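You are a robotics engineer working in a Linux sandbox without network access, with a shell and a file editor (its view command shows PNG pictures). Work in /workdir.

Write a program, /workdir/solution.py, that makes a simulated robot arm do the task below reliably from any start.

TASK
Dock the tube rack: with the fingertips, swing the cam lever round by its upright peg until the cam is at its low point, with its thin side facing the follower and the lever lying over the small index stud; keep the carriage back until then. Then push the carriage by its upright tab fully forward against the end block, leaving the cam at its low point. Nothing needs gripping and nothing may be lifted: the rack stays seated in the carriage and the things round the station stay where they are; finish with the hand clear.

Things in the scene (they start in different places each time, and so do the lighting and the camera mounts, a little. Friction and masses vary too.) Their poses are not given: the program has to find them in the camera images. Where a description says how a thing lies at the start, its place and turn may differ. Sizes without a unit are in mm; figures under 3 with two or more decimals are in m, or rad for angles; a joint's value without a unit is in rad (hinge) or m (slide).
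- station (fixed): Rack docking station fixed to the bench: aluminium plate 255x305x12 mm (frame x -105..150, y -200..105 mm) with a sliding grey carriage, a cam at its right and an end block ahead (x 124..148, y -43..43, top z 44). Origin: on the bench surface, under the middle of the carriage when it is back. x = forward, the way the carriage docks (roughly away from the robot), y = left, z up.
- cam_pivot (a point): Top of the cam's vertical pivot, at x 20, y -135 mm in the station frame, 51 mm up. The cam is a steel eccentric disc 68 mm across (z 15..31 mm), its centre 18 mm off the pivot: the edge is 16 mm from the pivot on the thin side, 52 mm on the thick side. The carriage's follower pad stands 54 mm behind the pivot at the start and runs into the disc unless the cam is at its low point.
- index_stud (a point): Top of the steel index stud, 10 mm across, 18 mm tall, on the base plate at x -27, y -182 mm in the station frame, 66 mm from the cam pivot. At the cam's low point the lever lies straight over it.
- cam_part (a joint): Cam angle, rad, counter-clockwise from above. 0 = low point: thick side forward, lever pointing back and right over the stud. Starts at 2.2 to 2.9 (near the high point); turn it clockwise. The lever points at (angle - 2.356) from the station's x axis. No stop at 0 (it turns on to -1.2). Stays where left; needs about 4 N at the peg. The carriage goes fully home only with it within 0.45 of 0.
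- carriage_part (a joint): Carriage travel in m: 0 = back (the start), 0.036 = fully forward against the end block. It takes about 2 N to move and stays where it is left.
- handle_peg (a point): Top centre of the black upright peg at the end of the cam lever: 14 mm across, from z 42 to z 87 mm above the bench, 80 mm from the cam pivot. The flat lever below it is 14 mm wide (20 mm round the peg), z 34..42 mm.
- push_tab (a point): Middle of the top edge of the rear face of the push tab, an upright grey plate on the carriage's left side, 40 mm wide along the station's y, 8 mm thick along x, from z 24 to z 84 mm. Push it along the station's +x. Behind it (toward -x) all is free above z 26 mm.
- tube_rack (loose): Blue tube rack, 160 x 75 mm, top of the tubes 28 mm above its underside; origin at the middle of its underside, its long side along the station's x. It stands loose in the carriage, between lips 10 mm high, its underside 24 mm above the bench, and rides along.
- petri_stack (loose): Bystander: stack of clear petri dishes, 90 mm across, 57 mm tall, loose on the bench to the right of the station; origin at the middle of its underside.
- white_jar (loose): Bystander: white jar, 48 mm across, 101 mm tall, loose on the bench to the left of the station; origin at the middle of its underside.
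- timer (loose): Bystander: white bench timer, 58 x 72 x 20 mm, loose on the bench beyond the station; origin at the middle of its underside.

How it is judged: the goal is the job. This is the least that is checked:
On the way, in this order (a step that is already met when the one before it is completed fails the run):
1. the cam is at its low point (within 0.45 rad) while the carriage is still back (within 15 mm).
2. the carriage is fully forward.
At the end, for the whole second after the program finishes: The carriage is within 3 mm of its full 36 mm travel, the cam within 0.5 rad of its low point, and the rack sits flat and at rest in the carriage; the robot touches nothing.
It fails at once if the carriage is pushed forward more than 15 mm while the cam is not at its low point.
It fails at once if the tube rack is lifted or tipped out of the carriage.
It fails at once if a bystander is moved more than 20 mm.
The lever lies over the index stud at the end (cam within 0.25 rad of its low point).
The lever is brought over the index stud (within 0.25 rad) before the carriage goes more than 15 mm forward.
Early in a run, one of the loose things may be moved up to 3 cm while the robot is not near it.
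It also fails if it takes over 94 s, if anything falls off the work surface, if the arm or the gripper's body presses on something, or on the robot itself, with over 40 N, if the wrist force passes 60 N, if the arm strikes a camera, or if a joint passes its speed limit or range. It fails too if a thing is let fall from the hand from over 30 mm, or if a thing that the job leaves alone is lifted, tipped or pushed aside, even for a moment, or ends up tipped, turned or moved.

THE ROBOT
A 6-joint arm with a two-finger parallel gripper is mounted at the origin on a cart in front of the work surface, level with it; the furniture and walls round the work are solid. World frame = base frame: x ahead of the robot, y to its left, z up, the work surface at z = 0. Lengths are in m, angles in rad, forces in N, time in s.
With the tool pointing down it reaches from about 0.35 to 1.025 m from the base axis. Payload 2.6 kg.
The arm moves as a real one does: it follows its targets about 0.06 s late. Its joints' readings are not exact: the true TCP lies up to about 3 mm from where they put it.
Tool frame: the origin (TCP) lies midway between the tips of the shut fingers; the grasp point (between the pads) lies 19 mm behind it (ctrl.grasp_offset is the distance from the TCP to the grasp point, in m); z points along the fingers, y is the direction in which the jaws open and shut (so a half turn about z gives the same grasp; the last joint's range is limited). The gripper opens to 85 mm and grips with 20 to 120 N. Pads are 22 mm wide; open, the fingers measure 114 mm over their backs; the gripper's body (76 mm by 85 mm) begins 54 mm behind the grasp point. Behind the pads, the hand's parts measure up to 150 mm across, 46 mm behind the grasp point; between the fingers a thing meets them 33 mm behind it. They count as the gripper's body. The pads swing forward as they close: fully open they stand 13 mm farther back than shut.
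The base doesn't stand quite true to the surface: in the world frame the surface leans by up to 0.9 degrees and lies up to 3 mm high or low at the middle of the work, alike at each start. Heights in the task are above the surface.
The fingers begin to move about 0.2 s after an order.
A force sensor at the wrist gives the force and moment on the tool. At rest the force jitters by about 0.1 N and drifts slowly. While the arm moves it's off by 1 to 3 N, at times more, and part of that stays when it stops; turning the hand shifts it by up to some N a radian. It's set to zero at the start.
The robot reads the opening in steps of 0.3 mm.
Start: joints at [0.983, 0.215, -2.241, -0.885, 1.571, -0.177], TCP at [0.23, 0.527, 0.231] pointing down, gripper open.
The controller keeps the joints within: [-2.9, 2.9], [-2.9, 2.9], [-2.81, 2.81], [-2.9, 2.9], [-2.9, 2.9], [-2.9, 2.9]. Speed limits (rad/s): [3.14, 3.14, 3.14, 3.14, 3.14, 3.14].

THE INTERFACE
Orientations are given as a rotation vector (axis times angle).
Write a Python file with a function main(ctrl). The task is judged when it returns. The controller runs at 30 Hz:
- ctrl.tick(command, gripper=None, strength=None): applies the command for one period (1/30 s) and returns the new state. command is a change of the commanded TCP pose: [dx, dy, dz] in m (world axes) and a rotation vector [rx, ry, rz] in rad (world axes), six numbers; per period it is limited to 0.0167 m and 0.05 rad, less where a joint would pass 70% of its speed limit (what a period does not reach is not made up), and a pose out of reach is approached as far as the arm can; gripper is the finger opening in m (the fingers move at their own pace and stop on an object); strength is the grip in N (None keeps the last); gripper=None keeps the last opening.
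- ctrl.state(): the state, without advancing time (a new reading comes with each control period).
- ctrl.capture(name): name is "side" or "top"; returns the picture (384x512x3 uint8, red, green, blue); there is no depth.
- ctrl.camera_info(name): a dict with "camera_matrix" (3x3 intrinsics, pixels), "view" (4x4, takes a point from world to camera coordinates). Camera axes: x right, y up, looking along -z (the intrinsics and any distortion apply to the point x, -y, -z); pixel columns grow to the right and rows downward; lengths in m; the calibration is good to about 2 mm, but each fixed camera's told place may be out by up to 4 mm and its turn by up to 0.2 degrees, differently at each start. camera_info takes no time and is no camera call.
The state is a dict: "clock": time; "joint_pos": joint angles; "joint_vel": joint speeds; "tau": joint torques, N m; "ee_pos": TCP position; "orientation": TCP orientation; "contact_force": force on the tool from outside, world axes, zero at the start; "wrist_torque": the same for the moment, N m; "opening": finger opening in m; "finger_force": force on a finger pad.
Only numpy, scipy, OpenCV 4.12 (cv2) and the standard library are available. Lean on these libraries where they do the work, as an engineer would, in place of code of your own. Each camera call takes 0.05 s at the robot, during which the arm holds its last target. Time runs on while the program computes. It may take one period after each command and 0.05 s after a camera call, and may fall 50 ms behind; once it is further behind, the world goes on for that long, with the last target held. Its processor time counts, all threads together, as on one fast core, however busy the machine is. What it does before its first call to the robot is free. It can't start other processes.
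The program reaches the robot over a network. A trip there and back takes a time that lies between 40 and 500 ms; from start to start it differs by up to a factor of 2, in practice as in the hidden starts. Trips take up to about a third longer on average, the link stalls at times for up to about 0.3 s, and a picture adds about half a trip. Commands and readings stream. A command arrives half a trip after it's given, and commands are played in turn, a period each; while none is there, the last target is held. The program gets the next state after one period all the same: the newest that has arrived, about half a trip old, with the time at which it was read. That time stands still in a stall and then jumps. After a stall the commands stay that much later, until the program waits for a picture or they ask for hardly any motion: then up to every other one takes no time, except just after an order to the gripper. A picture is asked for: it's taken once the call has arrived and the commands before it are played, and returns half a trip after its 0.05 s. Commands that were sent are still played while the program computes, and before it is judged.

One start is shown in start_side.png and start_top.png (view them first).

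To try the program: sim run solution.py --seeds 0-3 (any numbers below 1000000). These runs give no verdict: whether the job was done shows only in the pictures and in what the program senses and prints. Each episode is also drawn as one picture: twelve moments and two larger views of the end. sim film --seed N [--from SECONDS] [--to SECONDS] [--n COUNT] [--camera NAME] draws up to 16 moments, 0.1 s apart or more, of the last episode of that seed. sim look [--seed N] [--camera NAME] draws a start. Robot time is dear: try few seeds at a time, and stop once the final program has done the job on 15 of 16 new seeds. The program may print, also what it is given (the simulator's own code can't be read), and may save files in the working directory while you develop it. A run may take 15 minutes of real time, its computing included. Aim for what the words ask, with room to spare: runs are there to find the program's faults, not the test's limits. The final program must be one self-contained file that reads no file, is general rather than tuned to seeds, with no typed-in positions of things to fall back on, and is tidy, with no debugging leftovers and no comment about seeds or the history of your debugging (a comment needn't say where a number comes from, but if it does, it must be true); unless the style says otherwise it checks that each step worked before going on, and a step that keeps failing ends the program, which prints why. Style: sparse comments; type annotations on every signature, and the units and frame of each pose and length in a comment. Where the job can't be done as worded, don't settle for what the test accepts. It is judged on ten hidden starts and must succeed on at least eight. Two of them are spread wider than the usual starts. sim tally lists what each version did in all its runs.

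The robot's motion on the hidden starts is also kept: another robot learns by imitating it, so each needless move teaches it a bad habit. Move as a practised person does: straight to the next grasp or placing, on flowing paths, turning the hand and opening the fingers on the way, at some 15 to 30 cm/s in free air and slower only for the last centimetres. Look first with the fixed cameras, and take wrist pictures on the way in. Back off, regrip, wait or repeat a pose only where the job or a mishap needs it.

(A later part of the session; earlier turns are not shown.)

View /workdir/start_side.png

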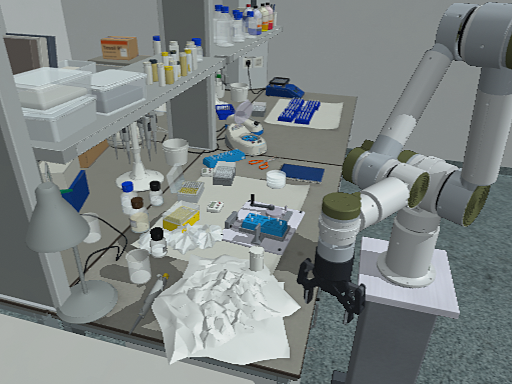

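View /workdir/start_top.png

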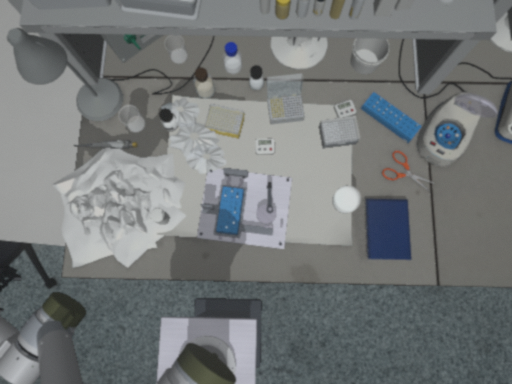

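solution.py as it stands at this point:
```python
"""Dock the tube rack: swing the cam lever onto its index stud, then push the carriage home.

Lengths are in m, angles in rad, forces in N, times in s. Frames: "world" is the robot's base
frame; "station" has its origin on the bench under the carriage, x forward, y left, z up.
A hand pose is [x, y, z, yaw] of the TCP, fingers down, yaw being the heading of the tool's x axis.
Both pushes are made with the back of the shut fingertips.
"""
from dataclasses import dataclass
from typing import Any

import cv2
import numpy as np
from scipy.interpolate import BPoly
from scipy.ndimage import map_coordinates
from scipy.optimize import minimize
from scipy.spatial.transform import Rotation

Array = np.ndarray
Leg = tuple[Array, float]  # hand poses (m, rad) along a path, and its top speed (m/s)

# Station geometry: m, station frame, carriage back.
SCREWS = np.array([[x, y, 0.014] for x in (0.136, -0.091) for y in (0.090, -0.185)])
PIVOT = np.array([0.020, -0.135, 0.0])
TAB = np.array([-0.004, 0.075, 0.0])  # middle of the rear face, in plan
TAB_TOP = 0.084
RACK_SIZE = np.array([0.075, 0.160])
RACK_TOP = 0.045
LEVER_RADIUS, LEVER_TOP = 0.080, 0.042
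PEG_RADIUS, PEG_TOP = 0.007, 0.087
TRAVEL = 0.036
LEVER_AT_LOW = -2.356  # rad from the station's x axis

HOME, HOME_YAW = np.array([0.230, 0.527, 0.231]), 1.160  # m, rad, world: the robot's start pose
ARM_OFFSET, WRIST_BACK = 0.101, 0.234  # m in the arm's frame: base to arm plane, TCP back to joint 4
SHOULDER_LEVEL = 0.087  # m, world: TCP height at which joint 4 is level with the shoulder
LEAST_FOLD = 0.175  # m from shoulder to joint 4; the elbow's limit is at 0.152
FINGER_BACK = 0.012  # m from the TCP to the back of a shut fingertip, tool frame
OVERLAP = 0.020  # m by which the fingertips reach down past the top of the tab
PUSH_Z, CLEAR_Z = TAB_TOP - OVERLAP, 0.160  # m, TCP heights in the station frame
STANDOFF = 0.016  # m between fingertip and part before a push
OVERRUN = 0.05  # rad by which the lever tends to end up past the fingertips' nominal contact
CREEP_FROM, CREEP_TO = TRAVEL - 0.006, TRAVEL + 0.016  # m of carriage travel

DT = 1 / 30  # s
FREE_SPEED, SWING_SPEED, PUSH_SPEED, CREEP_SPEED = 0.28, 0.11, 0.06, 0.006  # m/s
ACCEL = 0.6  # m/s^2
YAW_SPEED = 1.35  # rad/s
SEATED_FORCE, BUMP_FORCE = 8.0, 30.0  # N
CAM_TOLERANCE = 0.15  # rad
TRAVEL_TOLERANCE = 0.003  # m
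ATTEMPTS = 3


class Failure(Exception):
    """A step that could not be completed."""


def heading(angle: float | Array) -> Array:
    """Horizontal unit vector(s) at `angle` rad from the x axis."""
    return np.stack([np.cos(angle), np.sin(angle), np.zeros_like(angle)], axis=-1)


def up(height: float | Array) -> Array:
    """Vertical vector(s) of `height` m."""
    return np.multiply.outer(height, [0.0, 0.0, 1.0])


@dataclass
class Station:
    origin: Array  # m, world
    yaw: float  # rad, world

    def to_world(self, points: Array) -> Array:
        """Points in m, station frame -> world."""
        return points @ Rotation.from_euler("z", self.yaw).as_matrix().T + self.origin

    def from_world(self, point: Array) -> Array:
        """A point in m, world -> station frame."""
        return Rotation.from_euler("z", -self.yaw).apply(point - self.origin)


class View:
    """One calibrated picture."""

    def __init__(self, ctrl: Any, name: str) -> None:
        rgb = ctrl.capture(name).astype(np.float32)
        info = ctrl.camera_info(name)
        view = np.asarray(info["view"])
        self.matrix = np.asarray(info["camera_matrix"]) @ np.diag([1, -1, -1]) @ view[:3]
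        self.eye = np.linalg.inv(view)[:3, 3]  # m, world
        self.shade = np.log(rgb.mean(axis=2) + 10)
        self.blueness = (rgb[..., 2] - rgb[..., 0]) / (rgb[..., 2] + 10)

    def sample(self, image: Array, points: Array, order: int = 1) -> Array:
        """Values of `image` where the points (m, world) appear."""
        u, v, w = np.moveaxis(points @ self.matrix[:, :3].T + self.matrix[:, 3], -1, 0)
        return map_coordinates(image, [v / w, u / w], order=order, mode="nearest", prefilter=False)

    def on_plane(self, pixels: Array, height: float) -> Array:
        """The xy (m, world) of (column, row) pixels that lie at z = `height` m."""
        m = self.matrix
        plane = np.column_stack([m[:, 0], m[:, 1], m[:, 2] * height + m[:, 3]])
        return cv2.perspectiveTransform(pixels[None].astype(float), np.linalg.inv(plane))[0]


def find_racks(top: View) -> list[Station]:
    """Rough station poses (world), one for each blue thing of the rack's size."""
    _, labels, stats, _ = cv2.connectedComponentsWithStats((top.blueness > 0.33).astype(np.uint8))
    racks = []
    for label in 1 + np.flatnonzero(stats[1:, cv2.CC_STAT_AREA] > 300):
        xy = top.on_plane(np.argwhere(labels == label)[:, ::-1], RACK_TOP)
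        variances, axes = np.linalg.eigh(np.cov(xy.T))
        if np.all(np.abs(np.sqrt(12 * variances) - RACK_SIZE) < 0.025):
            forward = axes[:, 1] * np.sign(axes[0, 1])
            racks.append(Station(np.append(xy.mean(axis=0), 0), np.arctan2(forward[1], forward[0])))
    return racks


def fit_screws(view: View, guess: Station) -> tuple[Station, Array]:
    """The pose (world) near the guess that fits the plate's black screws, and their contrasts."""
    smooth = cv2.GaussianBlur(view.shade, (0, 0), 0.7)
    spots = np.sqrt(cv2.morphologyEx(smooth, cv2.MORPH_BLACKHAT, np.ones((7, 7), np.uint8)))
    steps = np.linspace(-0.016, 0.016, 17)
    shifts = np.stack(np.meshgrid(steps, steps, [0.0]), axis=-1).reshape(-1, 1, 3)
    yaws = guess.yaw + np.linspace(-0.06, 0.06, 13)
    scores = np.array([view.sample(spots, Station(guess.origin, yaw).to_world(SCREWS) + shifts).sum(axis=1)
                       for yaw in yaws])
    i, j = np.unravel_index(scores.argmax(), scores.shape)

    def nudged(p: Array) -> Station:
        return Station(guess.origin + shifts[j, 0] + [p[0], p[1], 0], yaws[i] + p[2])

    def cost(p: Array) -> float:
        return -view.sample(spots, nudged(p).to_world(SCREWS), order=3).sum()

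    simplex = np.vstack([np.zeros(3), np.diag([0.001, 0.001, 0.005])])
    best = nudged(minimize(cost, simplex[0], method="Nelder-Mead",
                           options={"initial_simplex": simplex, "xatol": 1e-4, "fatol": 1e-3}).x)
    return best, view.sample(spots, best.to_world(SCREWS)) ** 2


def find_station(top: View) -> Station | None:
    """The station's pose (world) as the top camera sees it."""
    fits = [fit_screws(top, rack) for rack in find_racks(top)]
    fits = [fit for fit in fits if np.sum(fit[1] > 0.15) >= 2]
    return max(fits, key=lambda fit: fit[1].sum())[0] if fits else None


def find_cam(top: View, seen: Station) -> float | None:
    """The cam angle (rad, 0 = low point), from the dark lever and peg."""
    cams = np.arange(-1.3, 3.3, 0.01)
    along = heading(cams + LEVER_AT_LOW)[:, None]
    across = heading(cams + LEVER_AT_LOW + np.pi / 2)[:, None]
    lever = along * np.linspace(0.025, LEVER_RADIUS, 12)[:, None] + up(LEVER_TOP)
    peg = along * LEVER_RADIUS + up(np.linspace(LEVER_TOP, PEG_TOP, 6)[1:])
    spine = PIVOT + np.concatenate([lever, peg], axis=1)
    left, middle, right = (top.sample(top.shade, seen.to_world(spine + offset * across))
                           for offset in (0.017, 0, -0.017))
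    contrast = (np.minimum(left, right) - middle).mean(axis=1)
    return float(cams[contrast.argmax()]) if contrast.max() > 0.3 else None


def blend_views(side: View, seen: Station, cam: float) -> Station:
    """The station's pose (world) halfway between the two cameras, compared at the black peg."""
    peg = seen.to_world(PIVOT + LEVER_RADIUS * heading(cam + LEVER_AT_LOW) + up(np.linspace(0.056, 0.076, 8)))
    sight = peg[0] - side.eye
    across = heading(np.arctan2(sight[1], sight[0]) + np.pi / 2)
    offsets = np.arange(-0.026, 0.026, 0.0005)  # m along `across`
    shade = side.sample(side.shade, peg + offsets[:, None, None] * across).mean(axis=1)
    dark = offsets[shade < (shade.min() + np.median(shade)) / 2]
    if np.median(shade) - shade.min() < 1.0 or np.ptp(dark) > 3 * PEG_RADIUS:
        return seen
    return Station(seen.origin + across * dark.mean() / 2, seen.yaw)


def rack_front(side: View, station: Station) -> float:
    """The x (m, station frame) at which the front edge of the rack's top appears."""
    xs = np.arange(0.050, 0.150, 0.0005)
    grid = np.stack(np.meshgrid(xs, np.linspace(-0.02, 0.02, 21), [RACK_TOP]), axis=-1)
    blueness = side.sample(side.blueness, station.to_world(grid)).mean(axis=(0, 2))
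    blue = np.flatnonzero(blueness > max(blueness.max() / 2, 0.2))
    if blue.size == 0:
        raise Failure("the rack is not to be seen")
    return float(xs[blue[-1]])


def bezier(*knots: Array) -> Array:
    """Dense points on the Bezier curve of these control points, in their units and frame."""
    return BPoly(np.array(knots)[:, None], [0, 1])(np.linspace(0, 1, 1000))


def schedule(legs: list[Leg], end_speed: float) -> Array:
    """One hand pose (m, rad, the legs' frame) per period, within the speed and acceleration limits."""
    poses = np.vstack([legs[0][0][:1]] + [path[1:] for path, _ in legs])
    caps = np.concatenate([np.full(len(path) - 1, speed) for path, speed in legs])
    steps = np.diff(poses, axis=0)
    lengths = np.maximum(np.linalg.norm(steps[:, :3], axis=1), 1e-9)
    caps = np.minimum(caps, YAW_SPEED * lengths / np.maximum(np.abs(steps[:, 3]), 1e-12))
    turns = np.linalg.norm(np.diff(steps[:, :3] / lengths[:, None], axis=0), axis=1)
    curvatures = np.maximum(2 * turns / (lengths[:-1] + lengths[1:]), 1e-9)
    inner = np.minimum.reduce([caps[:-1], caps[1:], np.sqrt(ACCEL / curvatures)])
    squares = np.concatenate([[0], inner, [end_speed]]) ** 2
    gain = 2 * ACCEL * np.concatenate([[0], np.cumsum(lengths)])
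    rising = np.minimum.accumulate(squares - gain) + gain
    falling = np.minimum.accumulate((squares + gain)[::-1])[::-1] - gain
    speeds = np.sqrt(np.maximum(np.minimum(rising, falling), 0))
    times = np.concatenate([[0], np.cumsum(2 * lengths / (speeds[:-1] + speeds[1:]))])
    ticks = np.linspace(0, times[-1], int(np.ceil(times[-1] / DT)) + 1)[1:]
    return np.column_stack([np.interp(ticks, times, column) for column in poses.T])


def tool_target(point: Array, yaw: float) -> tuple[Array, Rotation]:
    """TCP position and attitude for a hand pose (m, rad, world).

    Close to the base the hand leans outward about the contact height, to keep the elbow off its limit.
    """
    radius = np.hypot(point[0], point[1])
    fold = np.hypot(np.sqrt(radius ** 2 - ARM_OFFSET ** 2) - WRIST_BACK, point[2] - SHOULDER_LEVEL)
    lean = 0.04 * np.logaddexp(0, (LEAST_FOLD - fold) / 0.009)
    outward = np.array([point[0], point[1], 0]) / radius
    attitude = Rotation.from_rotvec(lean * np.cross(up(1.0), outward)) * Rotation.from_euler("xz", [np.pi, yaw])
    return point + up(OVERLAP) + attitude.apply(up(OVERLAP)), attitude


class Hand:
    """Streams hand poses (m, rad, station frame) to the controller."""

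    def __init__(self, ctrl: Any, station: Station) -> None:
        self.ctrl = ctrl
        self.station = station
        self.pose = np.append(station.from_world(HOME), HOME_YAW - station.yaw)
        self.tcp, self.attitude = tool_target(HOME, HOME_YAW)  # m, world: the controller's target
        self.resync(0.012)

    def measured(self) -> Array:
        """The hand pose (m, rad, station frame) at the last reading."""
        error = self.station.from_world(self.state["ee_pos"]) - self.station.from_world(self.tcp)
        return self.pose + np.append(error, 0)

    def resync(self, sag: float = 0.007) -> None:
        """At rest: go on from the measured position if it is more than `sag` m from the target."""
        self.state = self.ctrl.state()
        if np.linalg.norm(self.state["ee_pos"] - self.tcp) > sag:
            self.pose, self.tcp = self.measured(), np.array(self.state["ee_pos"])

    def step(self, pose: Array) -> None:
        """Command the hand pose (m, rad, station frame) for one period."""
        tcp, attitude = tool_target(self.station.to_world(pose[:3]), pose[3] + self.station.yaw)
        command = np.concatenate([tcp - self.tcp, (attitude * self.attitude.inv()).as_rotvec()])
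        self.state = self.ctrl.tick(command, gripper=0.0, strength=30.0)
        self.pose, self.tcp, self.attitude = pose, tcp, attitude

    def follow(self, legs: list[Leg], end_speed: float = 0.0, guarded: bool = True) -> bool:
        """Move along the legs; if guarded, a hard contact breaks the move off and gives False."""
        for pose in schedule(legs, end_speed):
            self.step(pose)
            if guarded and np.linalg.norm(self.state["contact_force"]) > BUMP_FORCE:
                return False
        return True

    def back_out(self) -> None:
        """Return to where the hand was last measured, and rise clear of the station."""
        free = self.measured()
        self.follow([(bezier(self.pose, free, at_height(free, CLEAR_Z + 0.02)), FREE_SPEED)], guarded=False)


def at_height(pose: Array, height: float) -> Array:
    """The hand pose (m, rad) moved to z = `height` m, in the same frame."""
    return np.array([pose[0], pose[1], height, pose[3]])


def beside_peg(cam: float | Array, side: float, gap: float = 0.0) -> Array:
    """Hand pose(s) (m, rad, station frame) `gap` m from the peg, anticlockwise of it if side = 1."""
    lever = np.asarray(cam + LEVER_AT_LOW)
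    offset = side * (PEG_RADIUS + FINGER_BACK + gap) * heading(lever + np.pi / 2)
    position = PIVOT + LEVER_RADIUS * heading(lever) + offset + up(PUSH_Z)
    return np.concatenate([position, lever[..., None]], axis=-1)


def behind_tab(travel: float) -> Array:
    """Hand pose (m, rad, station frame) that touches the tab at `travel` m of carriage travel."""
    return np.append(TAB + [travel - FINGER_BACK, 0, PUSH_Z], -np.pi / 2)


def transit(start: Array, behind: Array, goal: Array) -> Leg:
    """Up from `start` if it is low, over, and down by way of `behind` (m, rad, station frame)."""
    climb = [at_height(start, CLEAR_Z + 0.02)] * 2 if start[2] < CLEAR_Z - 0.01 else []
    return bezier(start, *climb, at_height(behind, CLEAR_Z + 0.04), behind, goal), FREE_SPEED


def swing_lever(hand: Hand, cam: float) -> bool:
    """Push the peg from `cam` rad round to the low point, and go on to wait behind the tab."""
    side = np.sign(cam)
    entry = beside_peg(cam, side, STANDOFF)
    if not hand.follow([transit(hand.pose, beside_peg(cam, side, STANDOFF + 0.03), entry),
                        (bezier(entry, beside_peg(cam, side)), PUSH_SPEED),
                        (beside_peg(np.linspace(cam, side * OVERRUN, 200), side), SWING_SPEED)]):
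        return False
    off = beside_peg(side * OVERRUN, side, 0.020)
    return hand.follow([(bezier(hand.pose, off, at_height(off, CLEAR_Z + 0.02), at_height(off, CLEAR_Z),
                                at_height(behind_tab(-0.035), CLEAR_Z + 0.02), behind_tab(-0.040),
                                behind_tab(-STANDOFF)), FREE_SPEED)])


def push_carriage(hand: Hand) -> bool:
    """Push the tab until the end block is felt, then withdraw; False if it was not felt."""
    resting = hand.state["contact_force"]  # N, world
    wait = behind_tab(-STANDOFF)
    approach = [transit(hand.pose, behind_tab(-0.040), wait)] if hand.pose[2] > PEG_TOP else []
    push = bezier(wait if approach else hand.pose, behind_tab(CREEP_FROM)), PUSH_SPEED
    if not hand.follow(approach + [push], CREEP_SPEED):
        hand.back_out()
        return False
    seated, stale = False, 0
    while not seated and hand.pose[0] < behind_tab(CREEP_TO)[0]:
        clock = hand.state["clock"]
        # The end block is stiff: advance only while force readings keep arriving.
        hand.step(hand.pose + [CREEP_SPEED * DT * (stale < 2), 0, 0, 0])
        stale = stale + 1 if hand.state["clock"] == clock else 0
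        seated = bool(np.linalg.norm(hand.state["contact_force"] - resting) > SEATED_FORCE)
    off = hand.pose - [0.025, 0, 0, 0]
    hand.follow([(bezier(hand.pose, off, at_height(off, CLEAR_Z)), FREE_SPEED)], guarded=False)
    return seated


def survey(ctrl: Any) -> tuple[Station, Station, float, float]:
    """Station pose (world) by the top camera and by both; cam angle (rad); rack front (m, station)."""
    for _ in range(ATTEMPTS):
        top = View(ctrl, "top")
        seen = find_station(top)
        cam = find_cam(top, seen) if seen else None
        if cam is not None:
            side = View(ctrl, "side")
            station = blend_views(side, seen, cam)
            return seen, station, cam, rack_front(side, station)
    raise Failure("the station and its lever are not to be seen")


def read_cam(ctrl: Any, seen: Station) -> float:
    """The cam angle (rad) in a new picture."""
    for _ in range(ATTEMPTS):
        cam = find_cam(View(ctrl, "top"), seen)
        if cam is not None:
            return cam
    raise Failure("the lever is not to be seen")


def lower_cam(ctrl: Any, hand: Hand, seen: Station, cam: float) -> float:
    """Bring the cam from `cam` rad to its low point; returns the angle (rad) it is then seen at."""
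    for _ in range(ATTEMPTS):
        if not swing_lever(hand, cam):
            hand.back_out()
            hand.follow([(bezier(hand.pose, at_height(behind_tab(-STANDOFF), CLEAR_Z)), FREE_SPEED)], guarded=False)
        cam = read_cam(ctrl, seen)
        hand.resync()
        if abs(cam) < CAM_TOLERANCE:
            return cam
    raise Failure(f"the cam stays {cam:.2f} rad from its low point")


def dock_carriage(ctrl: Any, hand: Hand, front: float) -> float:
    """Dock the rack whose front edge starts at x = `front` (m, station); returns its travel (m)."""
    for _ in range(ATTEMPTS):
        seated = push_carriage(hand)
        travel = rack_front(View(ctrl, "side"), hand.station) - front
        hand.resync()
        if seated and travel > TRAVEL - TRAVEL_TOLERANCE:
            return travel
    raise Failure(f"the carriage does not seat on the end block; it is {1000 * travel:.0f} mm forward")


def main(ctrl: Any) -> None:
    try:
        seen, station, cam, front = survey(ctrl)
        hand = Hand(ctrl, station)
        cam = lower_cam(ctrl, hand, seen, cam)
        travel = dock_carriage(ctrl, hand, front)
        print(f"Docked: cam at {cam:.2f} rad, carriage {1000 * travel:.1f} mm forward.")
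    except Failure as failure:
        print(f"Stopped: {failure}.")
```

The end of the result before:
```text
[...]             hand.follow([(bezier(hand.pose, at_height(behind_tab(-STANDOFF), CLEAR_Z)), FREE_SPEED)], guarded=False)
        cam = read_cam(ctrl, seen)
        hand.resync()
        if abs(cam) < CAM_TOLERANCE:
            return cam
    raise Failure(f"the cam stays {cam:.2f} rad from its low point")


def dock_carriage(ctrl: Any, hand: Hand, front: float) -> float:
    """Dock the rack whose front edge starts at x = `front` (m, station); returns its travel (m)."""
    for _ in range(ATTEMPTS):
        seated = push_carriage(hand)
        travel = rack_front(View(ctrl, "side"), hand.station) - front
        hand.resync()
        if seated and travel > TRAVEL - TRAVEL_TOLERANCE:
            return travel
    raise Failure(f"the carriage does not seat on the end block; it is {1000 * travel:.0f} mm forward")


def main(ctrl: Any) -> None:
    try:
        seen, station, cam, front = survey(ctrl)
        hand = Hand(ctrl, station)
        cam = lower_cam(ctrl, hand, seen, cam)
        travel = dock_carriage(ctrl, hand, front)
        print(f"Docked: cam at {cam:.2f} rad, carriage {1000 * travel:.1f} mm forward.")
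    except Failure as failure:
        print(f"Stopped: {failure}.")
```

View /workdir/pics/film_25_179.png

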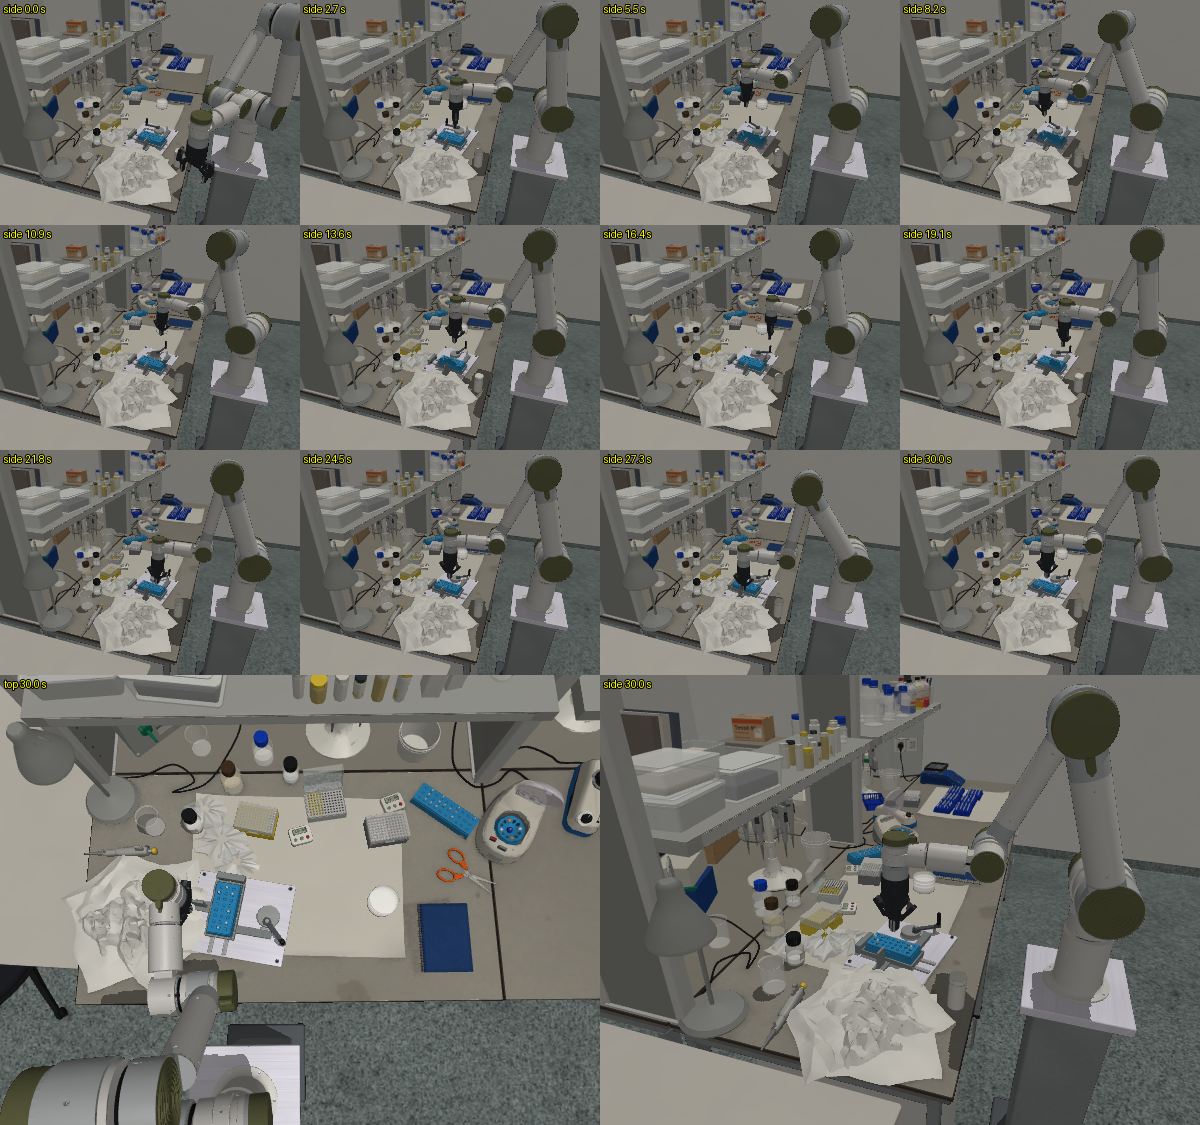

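```bash
cd /workdir; python3 - <<'E'
import pickle,numpy as np
np.set_printoptions(precision=1,suppress=True,linewidth=220)
for t in('00011388','0011ef8a','000fe81f'):
    r=pickle.load(open('runs/%s.pkl'%t,'rb'));k=r['pics'][2][3];F0=r['pics'][2][4]['contact_force']
    print(t,np.array([np.linalg.norm(b['contact_force']-F0) for a,b in r['log'][k:]]))
    print(np.diff([b['clock'] for a,b in r['log'][k:]]).max())
E
```

```text
00011388 [ 0.8  0.4  0.3  0.4  0.5  0.4  0.5  0.5  1.4  1.1  0.3  0.2  0.3  0.2  0.2  0.2  0.4  1.1  1.5  0.5  1.   7.9  2.9  2.9  3.6  3.   4.1  4.3  4.   2.6  3.2  3.2  2.9  2.6  1.8  2.5  1.6  2.   2.1  2.7  3.3  3.1  3.1
  2.8  2.9  2.8  3.2  3.   2.9  2.5  2.7  2.8  2.5  2.8  2.5  2.8  2.8  2.8  2.8  2.8  2.8  3.1  2.9  2.7  2.7  2.4  2.6  2.5  2.4  2.3  2.2  2.4  2.7  2.6  2.6  2.5  2.6  2.5  2.5  2.7  2.6  2.7  2.5  2.5  2.3  2.5
  2.4  2.5  3.9  4.4  6.2  9.7 10.3 11.5 13.9 15.5 17.3 19.4 20.7 21.6 23.2 25.9 27.7 28.  27.5 28.1 24.1  6.5  1.6  2.5  1.3  1.   0.7  0.4  1.8  1.4  1.6  1.8]
0.20000000000000107
0011ef8a [ 1.   0.5  0.8  0.7  0.8  0.9  0.8  0.8  0.5  0.8  1.5  0.7  0.7  1.6  0.8  0.8  0.4  0.8  1.4  3.6  1.9  2.7  3.2  3.7  3.5  3.2  1.9  3.   3.4  3.2  3.   3.2  1.6  1.9  2.   2.4  2.3  2.6  2.7  2.5  2.7  2.4  2.6
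  2.6  2.4  2.4  1.9  2.2  2.4  2.2  2.3  2.5  2.4  2.2  2.3  2.4  2.5  2.2  2.1  3.1  3.8  5.7  7.5  8.6 10.2 12.1 13.4 14.7 16.7 18.5 19.7 21.2 20.7 21.8 19.6  4.6  2.4  2.   1.3  0.8  1.5  1.3  1.3  1.2  1.4  1.8
  1.5  2.2  1.8  0.9]
0.06670000000000087
000fe81f [ 0.1  0.2  0.8  1.   0.5  0.4  0.7  0.8  0.7  0.5  0.6  1.1  0.9  0.9  0.8  0.8  0.9  0.7  2.7  2.8  3.1  3.2  3.2  3.   3.6  3.3  3.2  2.   0.6  5.4  4.3  4.4  4.1  3.2  1.1  1.   1.2  1.3  1.6  1.7  2.4  2.3  2.3
  2.4  1.9  2.   2.   2.3  2.2  2.   2.4  2.   1.9  2.3  2.   2.1  2.1  4.3  5.7  7.7  9.3 11.3 12.1 13.9 16.8 18.2 20.3 22.1 24.1 25.2 27.4 27.8 27.7 28.3 25.6 13.   1.4  2.5  1.9  0.7  0.5  0.5  0.3  0.8  1.1  0.9
  1.8]
0.125
```

```bash
cd /workdir; python3 - <<'E'
s=open('solution.py').read()
s=s.replace('''        seated = bool(np.linalg.norm(hand.state["contact_force"] - resting) > SEATED_FORCE)
''','''        # A late reading from early in the stroke may show the knock of first touching the tab.
        limit = SEATED_FORCE if hand.measured()[0] > behind_tab(TRAVEL / 2)[0] else BUMP_FORCE
        seated = bool(np.linalg.norm(hand.state["contact_force"] - resting) > limit)
''')
s=s.replace('''A hand pose is [x, y, z, yaw] of the TCP, fingers down, yaw being the heading of the tool's x axis.''','''A hand pose is [x, y, z, yaw] of the TCP with the fingers down; yaw is the heading of the tool's x axis.''')
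open('solution.py','w').write(s)
E
awk 'length>120' solution.py; md5sum solution.py; sim run solution.py --seeds 2000-2003 | tee f1.txt
```

```text
2a06f2d3331dc70538b76ca726ea3b56  solution.py
seed 2000: ran (13.58 s)
  peaks (forces smoothed over 0.04 s; joint_speed as a share of its limit): {'wrist_N': 33.26, 'joint_speed': 0.4}
  printed:
    Docked: cam at -0.02 rad, carriage 36.5 mm forward.
seed 2001: ran (14.45 s)
  peaks (forces smoothed over 0.04 s; joint_speed as a share of its limit): {'wrist_N': 32.38, 'joint_speed': 0.4}
  printed:
    Docked: cam at -0.08 rad, carriage 36.0 mm forward.
seed 2002: ran (13.47 s)
  peaks (forces smoothed over 0.04 s; joint_speed as a share of its limit): {'wrist_N': 23.1, 'joint_speed': 0.41}
  printed:
    Docked: cam at -0.01 rad, carriage 37.5 mm forward.
seed 2003: ran (13.54 s)
  peaks (forces smoothed over 0.04 s; joint_speed as a share of its limit): {'wrist_N': 25.86, 'joint_speed': 0.4}
  printed:
    Docked: cam at -0.03 rad, carriage 35.5 mm forward.
seed 2000 drawn, picture: /workdir/pics/film_29_2000.png
seed 2001 drawn, picture: /workdir/pics/film_29_2001.png
seed 2002 drawn, picture: /workdir/pics/film_29_2002.png
seed 2003 drawn, picture: /workdir/pics/film_29_2003.png
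4 run
```

```bash
cd /workdir; sed -i 's/0.28, 0.11, 0.06, 0.006 /0.28, 0.11, 0.06, 0.0045 /' solution.py; grep -n "CREEP_SPEED =" solution.py; md5sum solution.py; sim run solution.py --seeds 3000-3003 | grep -v drawn; sim run solution.py --seeds 3004-3007 | grep -v drawn
cat > ends.py <<'E'
import cv2,glob,sys,numpy as np
T=[]
for s in range(int(sys.argv[1]),int(sys.argv[2])+1):
    im=cv2.imread(glob.glob('pics/film_*_%d.png'%s)[0]); t=cv2.resize(im[675+125:675+335,170:450],None,fx=1.75,fy=1.75,interpolation=cv2.INTER_CUBIC)
    a=cv2.resize(im[85:175,105:225],(245,184),interpolation=cv2.INTER_CUBIC); b=cv2.resize(im[450+85:450+175,900+105:900+225],(245,184),interpolation=cv2.INTER_CUBIC)
    t=np.vstack([t,np.hstack([a,b])]); cv2.putText(t,str(s),(5,20),0,.7,(0,255,255),2); T.append(t)
cv2.imwrite('p.png',np.vstack([np.hstack(T[i:i+4]) for i in range(0,len(T),4)]))
E
python3 ends.py 3000 3007
```

View /workdir/p.png

```text
45:FREE_SPEED, SWING_SPEED, PUSH_SPEED, CREEP_SPEED = 0.28, 0.11, 0.06, 0.0045  # m/s
d662c55939187273fcb09249406ac235  solution.py
seed 3000: ran (14.04 s)
  peaks (forces smoothed over 0.04 s; joint_speed as a share of its limit): {'wrist_N': 13.86, 'joint_speed': 0.41}
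  printed:
    Docked: cam at -0.04 rad, carriage 37.5 mm forward.
seed 3001: ran (14.37 s)
  peaks (forces smoothed over 0.04 s; joint_speed as a share of its limit): {'wrist_N': 24.38, 'joint_speed': 0.4}
  printed:
    Docked: cam at 0.00 rad, carriage 35.5 mm forward.
seed 3002: ran (13.83 s)
  peaks (forces smoothed over 0.04 s; joint_speed as a share of its limit): {'wrist_N': 18.75, 'joint_speed': 0.4}
  printed:
    Docked: cam at -0.02 rad, carriage 37.0 mm forward.
seed 3003: ran (13.33 s)
  peaks (forces smoothed over 0.04 s; joint_speed as a share of its limit): {'wrist_N': 19.08, 'joint_speed': 0.4}
  printed:
    Docked: cam at 0.02 rad, carriage 35.5 mm forward.
4 run
seed 3004: ran (12.83 s)
  peaks (forces smoothed over 0.04 s; joint_speed as a share of its limit): {'wrist_N': 17.39, 'joint_speed': 0.41}
  printed:
    Docked: cam at -0.01 rad, carriage 35.0 mm forward.
seed 3005: ran (13.96 s)
  peaks (forces smoothed over 0.04 s; joint_speed as a share of its limit): {'wrist_N': 19.55, 'joint_speed': 0.4}
  printed:
    Docked: cam at 0.01 rad, carriage 35.5 mm forward.
seed 3006: ran (14.1 s)
  peaks (forces smoothed over 0.04 s; joint_speed as a share of its limit): {'wrist_N': 17.32, 'joint_speed': 0.41}
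  printed:
    Docked: cam at -0.02 rad, carriage 37.5 mm forward.
seed 3007: ran (14.18 s)
  peaks (forces smoothed over 0.04 s; joint_speed as a share of its limit): {'wrist_N': 19.02, 'joint_speed': 0.4}
  printed:
    Docked: cam at 0.00 rad, carriage 36.0 mm forward.
4 run
```

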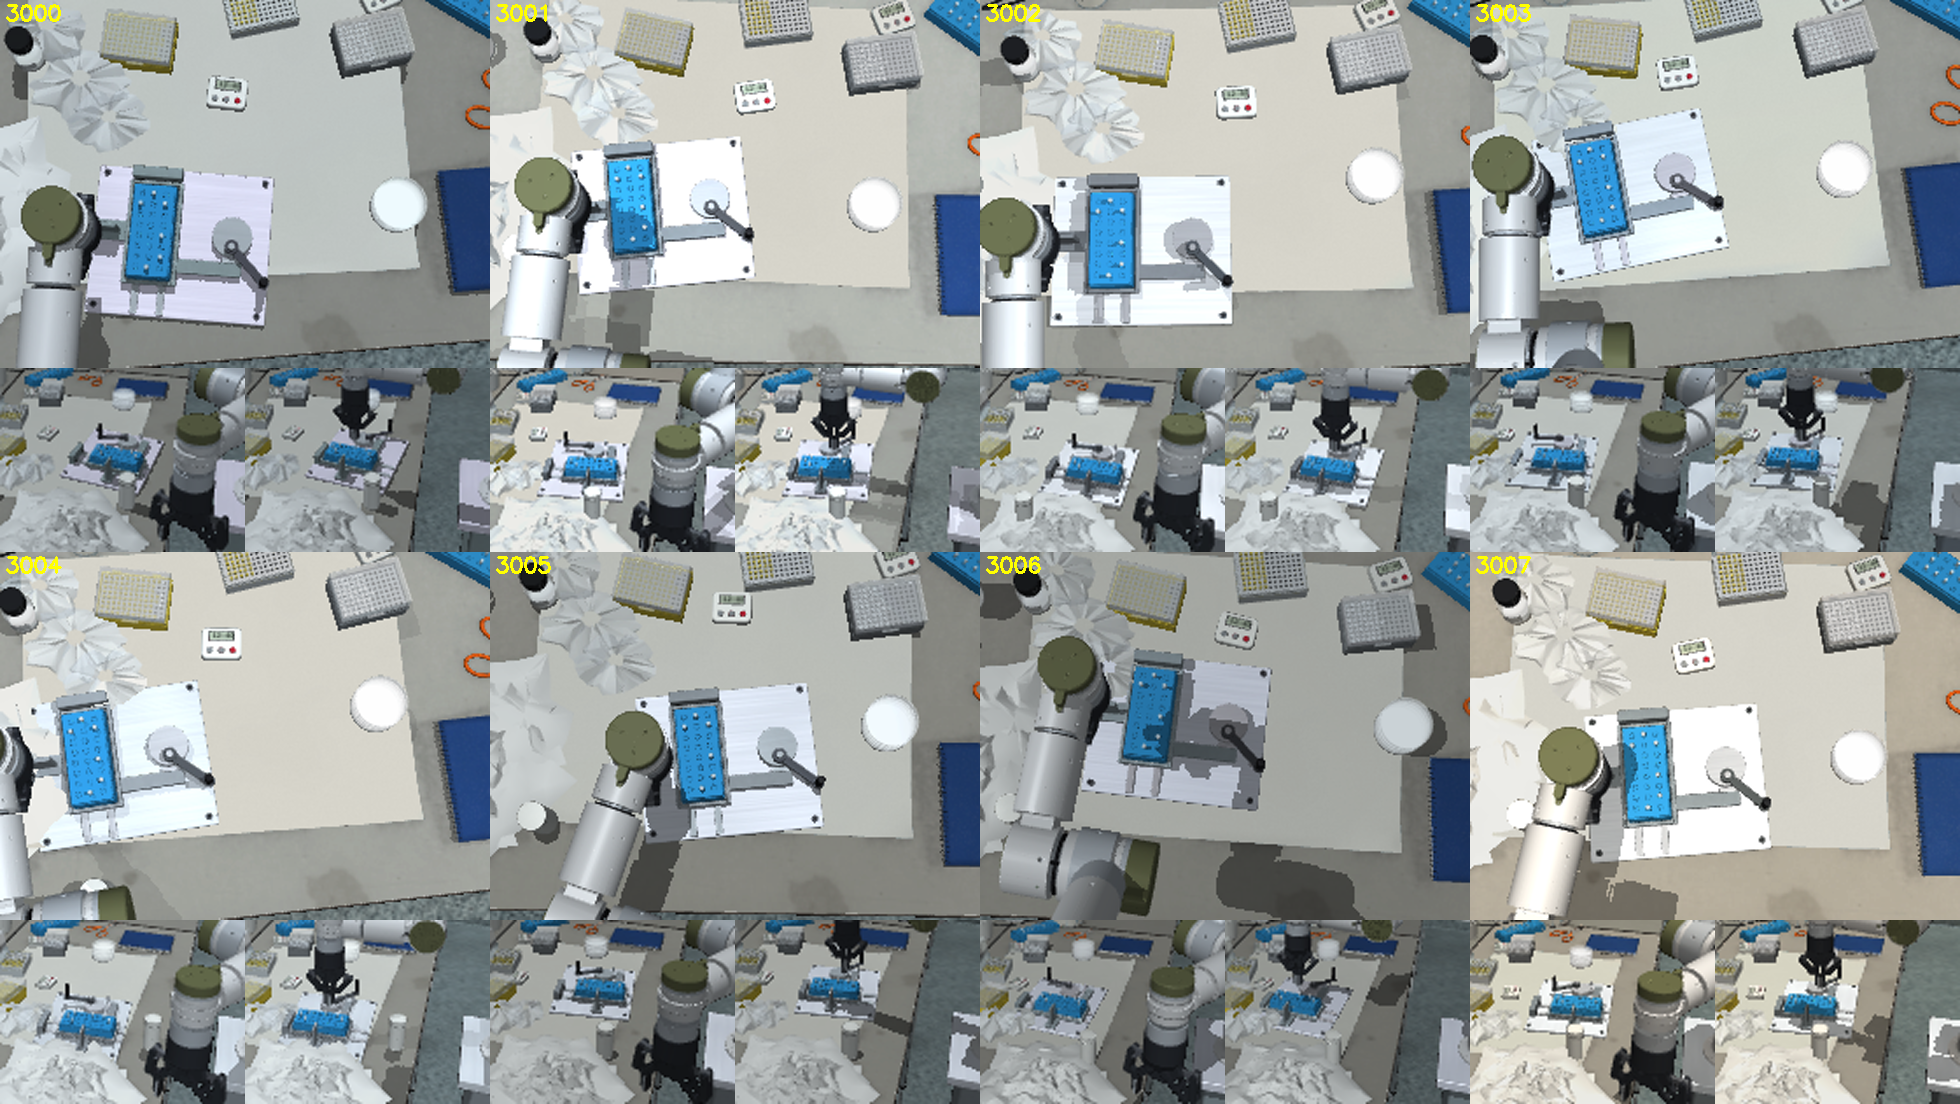

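```bash
cd /workdir; sim run solution.py --seeds 3008-3011 | grep -v drawn; sim run solution.py --seeds 3012-3015 | grep -v drawn; python3 ends.py 3008 3015; md5sum solution.py; sim tally
```

View /workdir/p.png

```text
seed 3008: ran (13.62 s)
  peaks (forces smoothed over 0.04 s; joint_speed as a share of its limit): {'wrist_N': 18.69, 'joint_speed': 0.39}
  printed:
    Docked: cam at 0.04 rad, carriage 35.5 mm forward.
seed 3009: ran (13.86 s)
  peaks (forces smoothed over 0.04 s; joint_speed as a share of its limit): {'wrist_N': 21.48, 'joint_speed': 0.42}
  printed:
    Docked: cam at 0.05 rad, carriage 37.0 mm forward.
seed 3010: ran (14.55 s)
  peaks (forces smoothed over 0.04 s; joint_speed as a share of its limit): {'wrist_N': 20.29, 'joint_speed': 0.41}
  printed:
    Docked: cam at -0.04 rad, carriage 38.0 mm forward.
seed 3011: ran (15.17 s)
  peaks (forces smoothed over 0.04 s; joint_speed as a share of its limit): {'wrist_N': 19.45, 'joint_speed': 0.4}
  printed:
    Docked: cam at -0.02 rad, carriage 37.5 mm forward.
4 run
seed 3012: ran (14.12 s)
  peaks (forces smoothed over 0.04 s; joint_speed as a share of its limit): {'wrist_N': 19.91, 'joint_speed': 0.4}
  printed:
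    Docked: cam at 0.03 rad, carriage 38.5 mm forward.
seed 3013: ran (13.4 s)
  peaks (forces smoothed over 0.04 s; joint_speed as a share of its limit): {'wrist_N': 23.5, 'joint_speed': 0.4}
  printed:
    Docked: cam at 0.03 rad, carriage 38.5 mm forward.
seed 3014: ran (14.36 s)
  peaks (forces smoothed over 0.04 s; joint_speed as a share of its limit): {'wrist_N': 21.06, 'joint_speed': 0.4}
  printed:
    Docked: cam at -0.09 rad, carriage 36.0 mm forward.
seed 3015: ran (13.95 s)
  peaks (forces smoothed over 0.04 s; joint_speed as a share of its limit): {'wrist_N': 17.08, 'joint_speed': 0.4}
  printed:
    Docked: cam at -0.02 rad, carriage 38.0 mm forward.
4 run
d662c55939187273fcb09249406ac235  solution.py
version 1, probe.py: 4 runs, on seeds 0-3; peak wrist force 1 N, highest fall 0 mm, largest shift of a thing to be left alone 0 mm
version 2, probe.py: 8 runs, on seeds 4-11; peak wrist force 1 N, highest fall 0 mm, largest shift of a thing to be left alone 0 mm
version 3, dev.py: 1 runs, on seeds 0; peak wrist force 26 N, highest fall 0 mm, largest shift of a thing to be left alone 0 mm
version 4, probe2.py: 1 runs, on seeds 0; peak wrist force 1 N, highest fall 0 mm, largest shift of a thing to be left alone 0 mm
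version 5, dev.py: 4 runs, on seeds 1-4; peak wrist force 27 N, highest fall 0 mm, largest shift of a thing to be left alone 0 mm
version 6, dev.py: 4 runs, on seeds 117,125,138,173; peak wrist force 22 N, highest fall 0 mm, largest shift of a thing to be left alone 0 mm
version 7, dev.py: 2 runs, on seeds 138,173; peak wrist force 28 N, highest fall 0 mm, largest shift of a thing to be left alone 0 mm
version 8, dev_fault.py: 1 runs, on seeds 179; peak wrist force 28 N, highest fall 0 mm, largest shift of a thing to be left alone 0 mm
version 9, solution.py: 4 runs, on seeds 2000-2003; peak wrist force 33 N, highest fall 0 mm, largest shift of a thing to be left alone 0 mm
version 10, solution.py as it stands: 16 runs, on seeds 3000-3015; peak wrist force 24 N, highest fall 0 mm, largest shift of a thing to be left alone 0 mm
```

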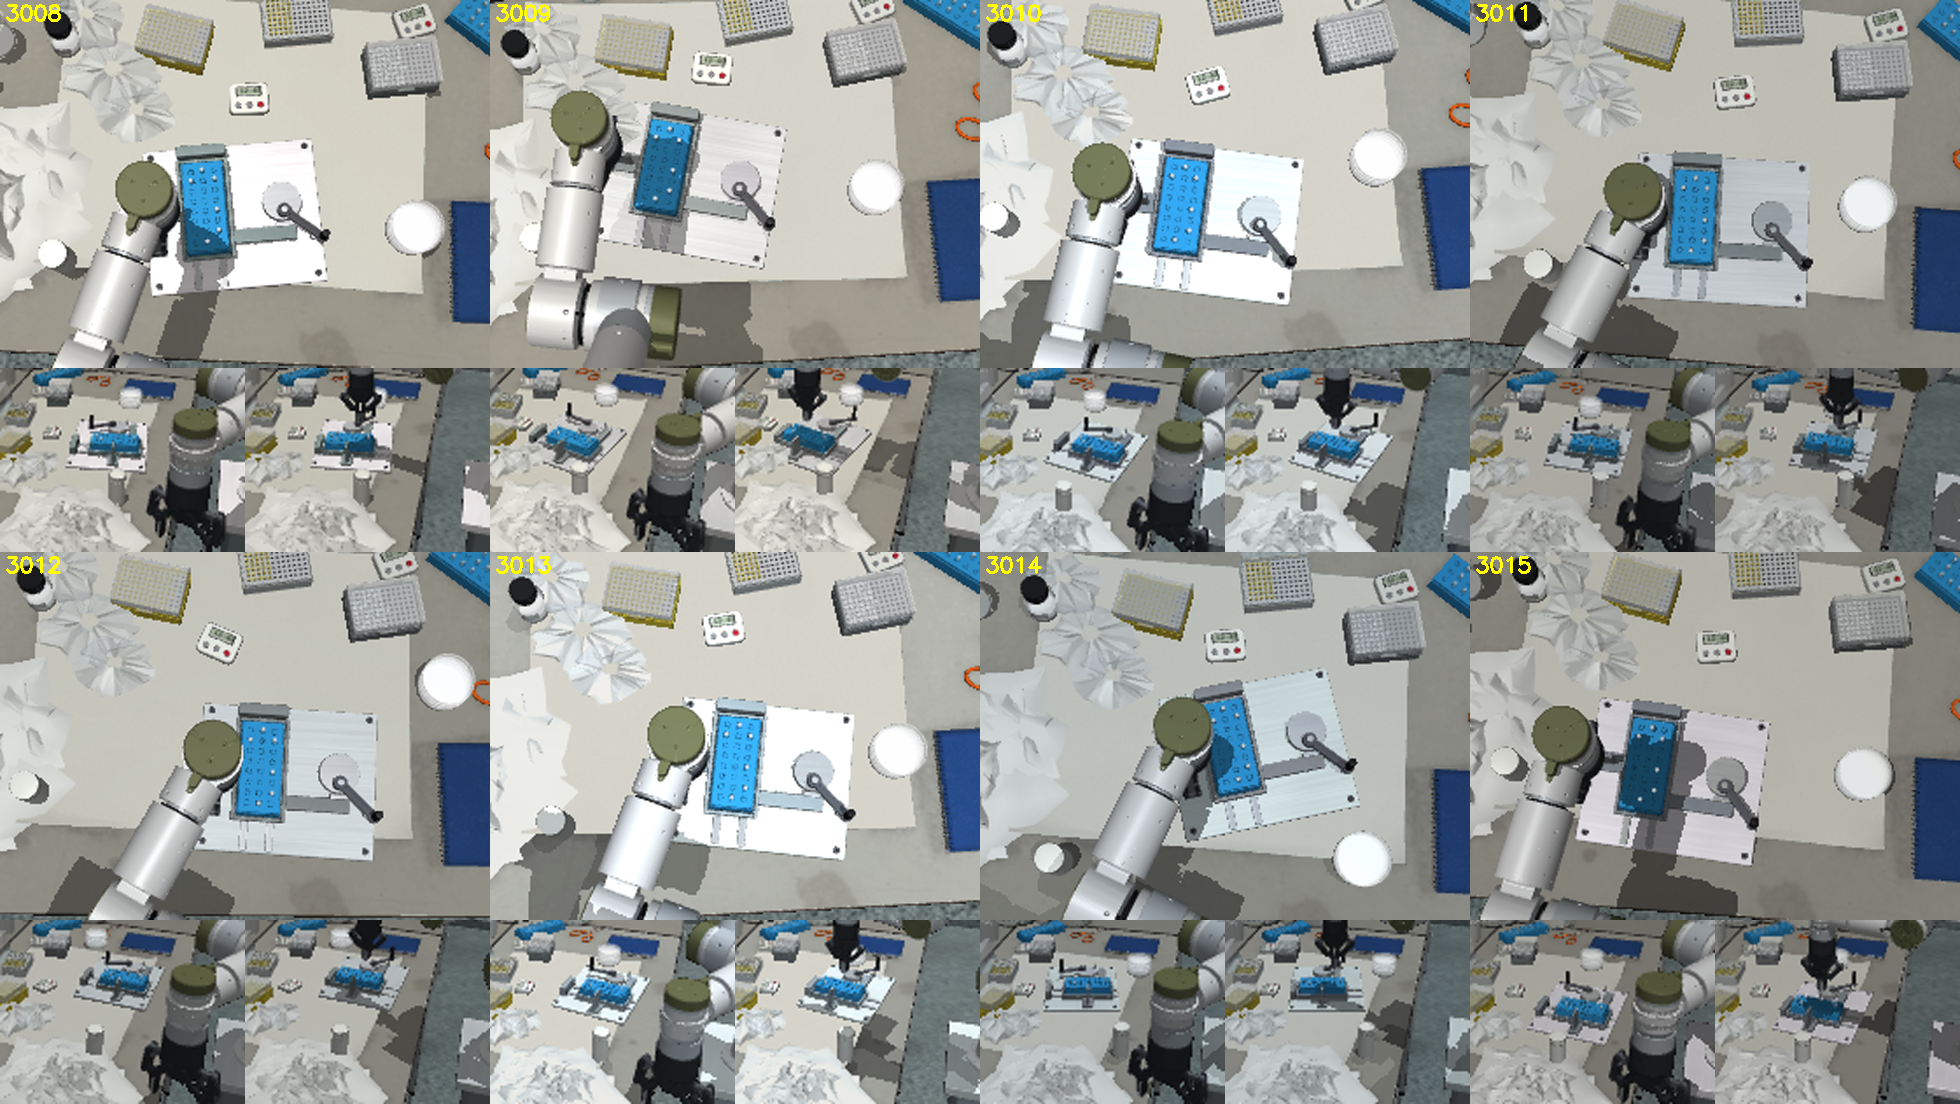

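```bash
cd /workdir; sed -n '1,18p;52,185p' solution.py; md5sum solution.py
```

```text
"""Dock the tube rack: swing the cam lever onto its index stud, then push the carriage home.

Lengths are in m, angles in rad, forces in N, times in s. Frames: "world" is the robot's base
frame; "station" has its origin on the bench under the carriage, x forward, y left, z up.
A hand pose is [x, y, z, yaw] of the TCP with the fingers down; yaw is the heading of the tool's x axis.
Both pushes are made with the back of the shut fingertips.
"""
from dataclasses import dataclass
from typing import Any

import cv2
import numpy as np
from scipy.interpolate import BPoly
from scipy.ndimage import map_coordinates
from scipy.optimize import minimize
from scipy.spatial.transform import Rotation

Array = np.ndarray


class Failure(Exception):
    """A step that could not be completed."""


def heading(angle: float | Array) -> Array:
    """Horizontal unit vector(s) at `angle` rad from the x axis."""
    return np.stack([np.cos(angle), np.sin(angle), np.zeros_like(angle)], axis=-1)


def up(height: float | Array) -> Array:
    """Vertical vector(s) of `height` m."""
    return np.multiply.outer(height, [0.0, 0.0, 1.0])


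@dataclass
class Station:
    origin: Array  # m, world
    yaw: float  # rad, world

    def to_world(self, points: Array) -> Array:
        """Points in m, station frame -> world."""
        return points @ Rotation.from_euler("z", self.yaw).as_matrix().T + self.origin

    def from_world(self, point: Array) -> Array:
        """A point in m, world -> station frame."""
        return Rotation.from_euler("z", -self.yaw).apply(point - self.origin)


class View:
    """One calibrated picture."""

    def __init__(self, ctrl: Any, name: str) -> None:
        rgb = ctrl.capture(name).astype(np.float32)
        info = ctrl.camera_info(name)
        view = np.asarray(info["view"])
        self.matrix = np.asarray(info["camera_matrix"]) @ np.diag([1, -1, -1]) @ view[:3]
        self.eye = np.linalg.inv(view)[:3, 3]  # m, world
        self.shade = np.log(rgb.mean(axis=2) + 10)
        self.blueness = (rgb[..., 2] - rgb[..., 0]) / (rgb[..., 2] + 10)

    def sample(self, image: Array, points: Array, order: int = 1) -> Array:
        """Values of `image` where the points (m, world) appear."""
        u, v, w = np.moveaxis(points @ self.matrix[:, :3].T + self.matrix[:, 3], -1, 0)
        return map_coordinates(image, [v / w, u / w], order=order, mode="nearest", prefilter=False)

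    def on_plane(self, pixels: Array, height: float) -> Array:
        """The xy (m, world) of (column, row) pixels that lie at z = `height` m."""
        m = self.matrix
        plane = np.column_stack([m[:, 0], m[:, 1], m[:, 2] * height + m[:, 3]])
        return cv2.perspectiveTransform(pixels[None].astype(float), np.linalg.inv(plane))[0]


def find_racks(top: View) -> list[Station]:
    """Rough station poses (world), one for each blue thing of the rack's size."""
    _, labels, stats, _ = cv2.connectedComponentsWithStats((top.blueness > 0.33).astype(np.uint8))
    racks = []
    for label in 1 + np.flatnonzero(stats[1:, cv2.CC_STAT_AREA] > 300):
        xy = top.on_plane(np.argwhere(labels == label)[:, ::-1], RACK_TOP)
        variances, axes = np.linalg.eigh(np.cov(xy.T))
        if np.all(np.abs(np.sqrt(12 * variances) - RACK_SIZE) < 0.025):
            forward = axes[:, 1] * np.sign(axes[0, 1])
            racks.append(Station(np.append(xy.mean(axis=0), 0), np.arctan2(forward[1], forward[0])))
    return racks


def fit_screws(view: View, guess: Station) -> tuple[Station, Array]:
    """The pose (world) near the guess that fits the plate's black screws, and their contrasts."""
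    smooth = cv2.GaussianBlur(view.shade, (0, 0), 0.7)
    spots = np.sqrt(cv2.morphologyEx(smooth, cv2.MORPH_BLACKHAT, np.ones((7, 7), np.uint8)))
    steps = np.linspace(-0.016, 0.016, 17)
    shifts = np.stack(np.meshgrid(steps, steps, [0.0]), axis=-1).reshape(-1, 1, 3)
    yaws = guess.yaw + np.linspace(-0.06, 0.06, 13)
    scores = np.array([view.sample(spots, Station(guess.origin, yaw).to_world(SCREWS) + shifts).sum(axis=1)
                       for yaw in yaws])
    i, j = np.unravel_index(scores.argmax(), scores.shape)

    def nudged(p: Array) -> Station:
        return Station(guess.origin + shifts[j, 0] + [p[0], p[1], 0], yaws[i] + p[2])

    def cost(p: Array) -> float:
        return -view.sample(spots, nudged(p).to_world(SCREWS), order=3).sum()

    simplex = np.vstack([np.zeros(3), np.diag([0.001, 0.001, 0.005])])
    best = nudged(minimize(cost, simplex[0], method="Nelder-Mead",
                           options={"initial_simplex": simplex, "xatol": 1e-4, "fatol": 1e-3}).x)
    return best, view.sample(spots, best.to_world(SCREWS)) ** 2


def find_station(top: View) -> Station | None:
    """The station's pose (world) as the top camera sees it."""
    fits = [fit_screws(top, rack) for rack in find_racks(top)]
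    fits = [fit for fit in fits if np.sum(fit[1] > 0.15) >= 2]
    return max(fits, key=lambda fit: fit[1].sum())[0] if fits else None


def find_cam(top: View, seen: Station) -> float | None:
    """The cam angle (rad, 0 = low point), from the dark lever and peg."""
    cams = np.arange(-1.3, 3.3, 0.01)
    along = heading(cams + LEVER_AT_LOW)[:, None]
    across = heading(cams + LEVER_AT_LOW + np.pi / 2)[:, None]
    lever = along * np.linspace(0.025, LEVER_RADIUS, 12)[:, None] + up(LEVER_TOP)
    peg = along * LEVER_RADIUS + up(np.linspace(LEVER_TOP, PEG_TOP, 6)[1:])
    spine = PIVOT + np.concatenate([lever, peg], axis=1)
    left, middle, right = (top.sample(top.shade, seen.to_world(spine + offset * across))
                           for offset in (0.017, 0, -0.017))
    contrast = (np.minimum(left, right) - middle).mean(axis=1)
    return float(cams[contrast.argmax()]) if contrast.max() > 0.3 else None


def blend_views(side: View, seen: Station, cam: float) -> Station:
    """The station's pose (world) halfway between the two cameras, compared at the black peg."""
    peg = seen.to_world(PIVOT + LEVER_RADIUS * heading(cam + LEVER_AT_LOW) + up(np.linspace(0.056, 0.076, 8)))
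    sight = peg[0] - side.eye
    across = heading(np.arctan2(sight[1], sight[0]) + np.pi / 2)
    offsets = np.arange(-0.026, 0.026, 0.0005)  # m along `across`
    shade = side.sample(side.shade, peg + offsets[:, None, None] * across).mean(axis=1)
    dark = offsets[shade < (shade.min() + np.median(shade)) / 2]
    if np.median(shade) - shade.min() < 1.0 or np.ptp(dark) > 3 * PEG_RADIUS:
        return seen
    return Station(seen.origin + across * dark.mean() / 2, seen.yaw)


def rack_front(side: View, station: Station) -> float:
    """The x (m, station frame) at which the front edge of the rack's top appears."""
    xs = np.arange(0.050, 0.150, 0.0005)
    grid = np.stack(np.meshgrid(xs, np.linspace(-0.02, 0.02, 21), [RACK_TOP]), axis=-1)
    blueness = side.sample(side.blueness, station.to_world(grid)).mean(axis=(0, 2))
    blue = np.flatnonzero(blueness > max(blueness.max() / 2, 0.2))
    if blue.size == 0:
        raise Failure("the rack is not to be seen")
    return float(xs[blue[-1]])

d662c55939187273fcb09249406ac235  solution.py
```

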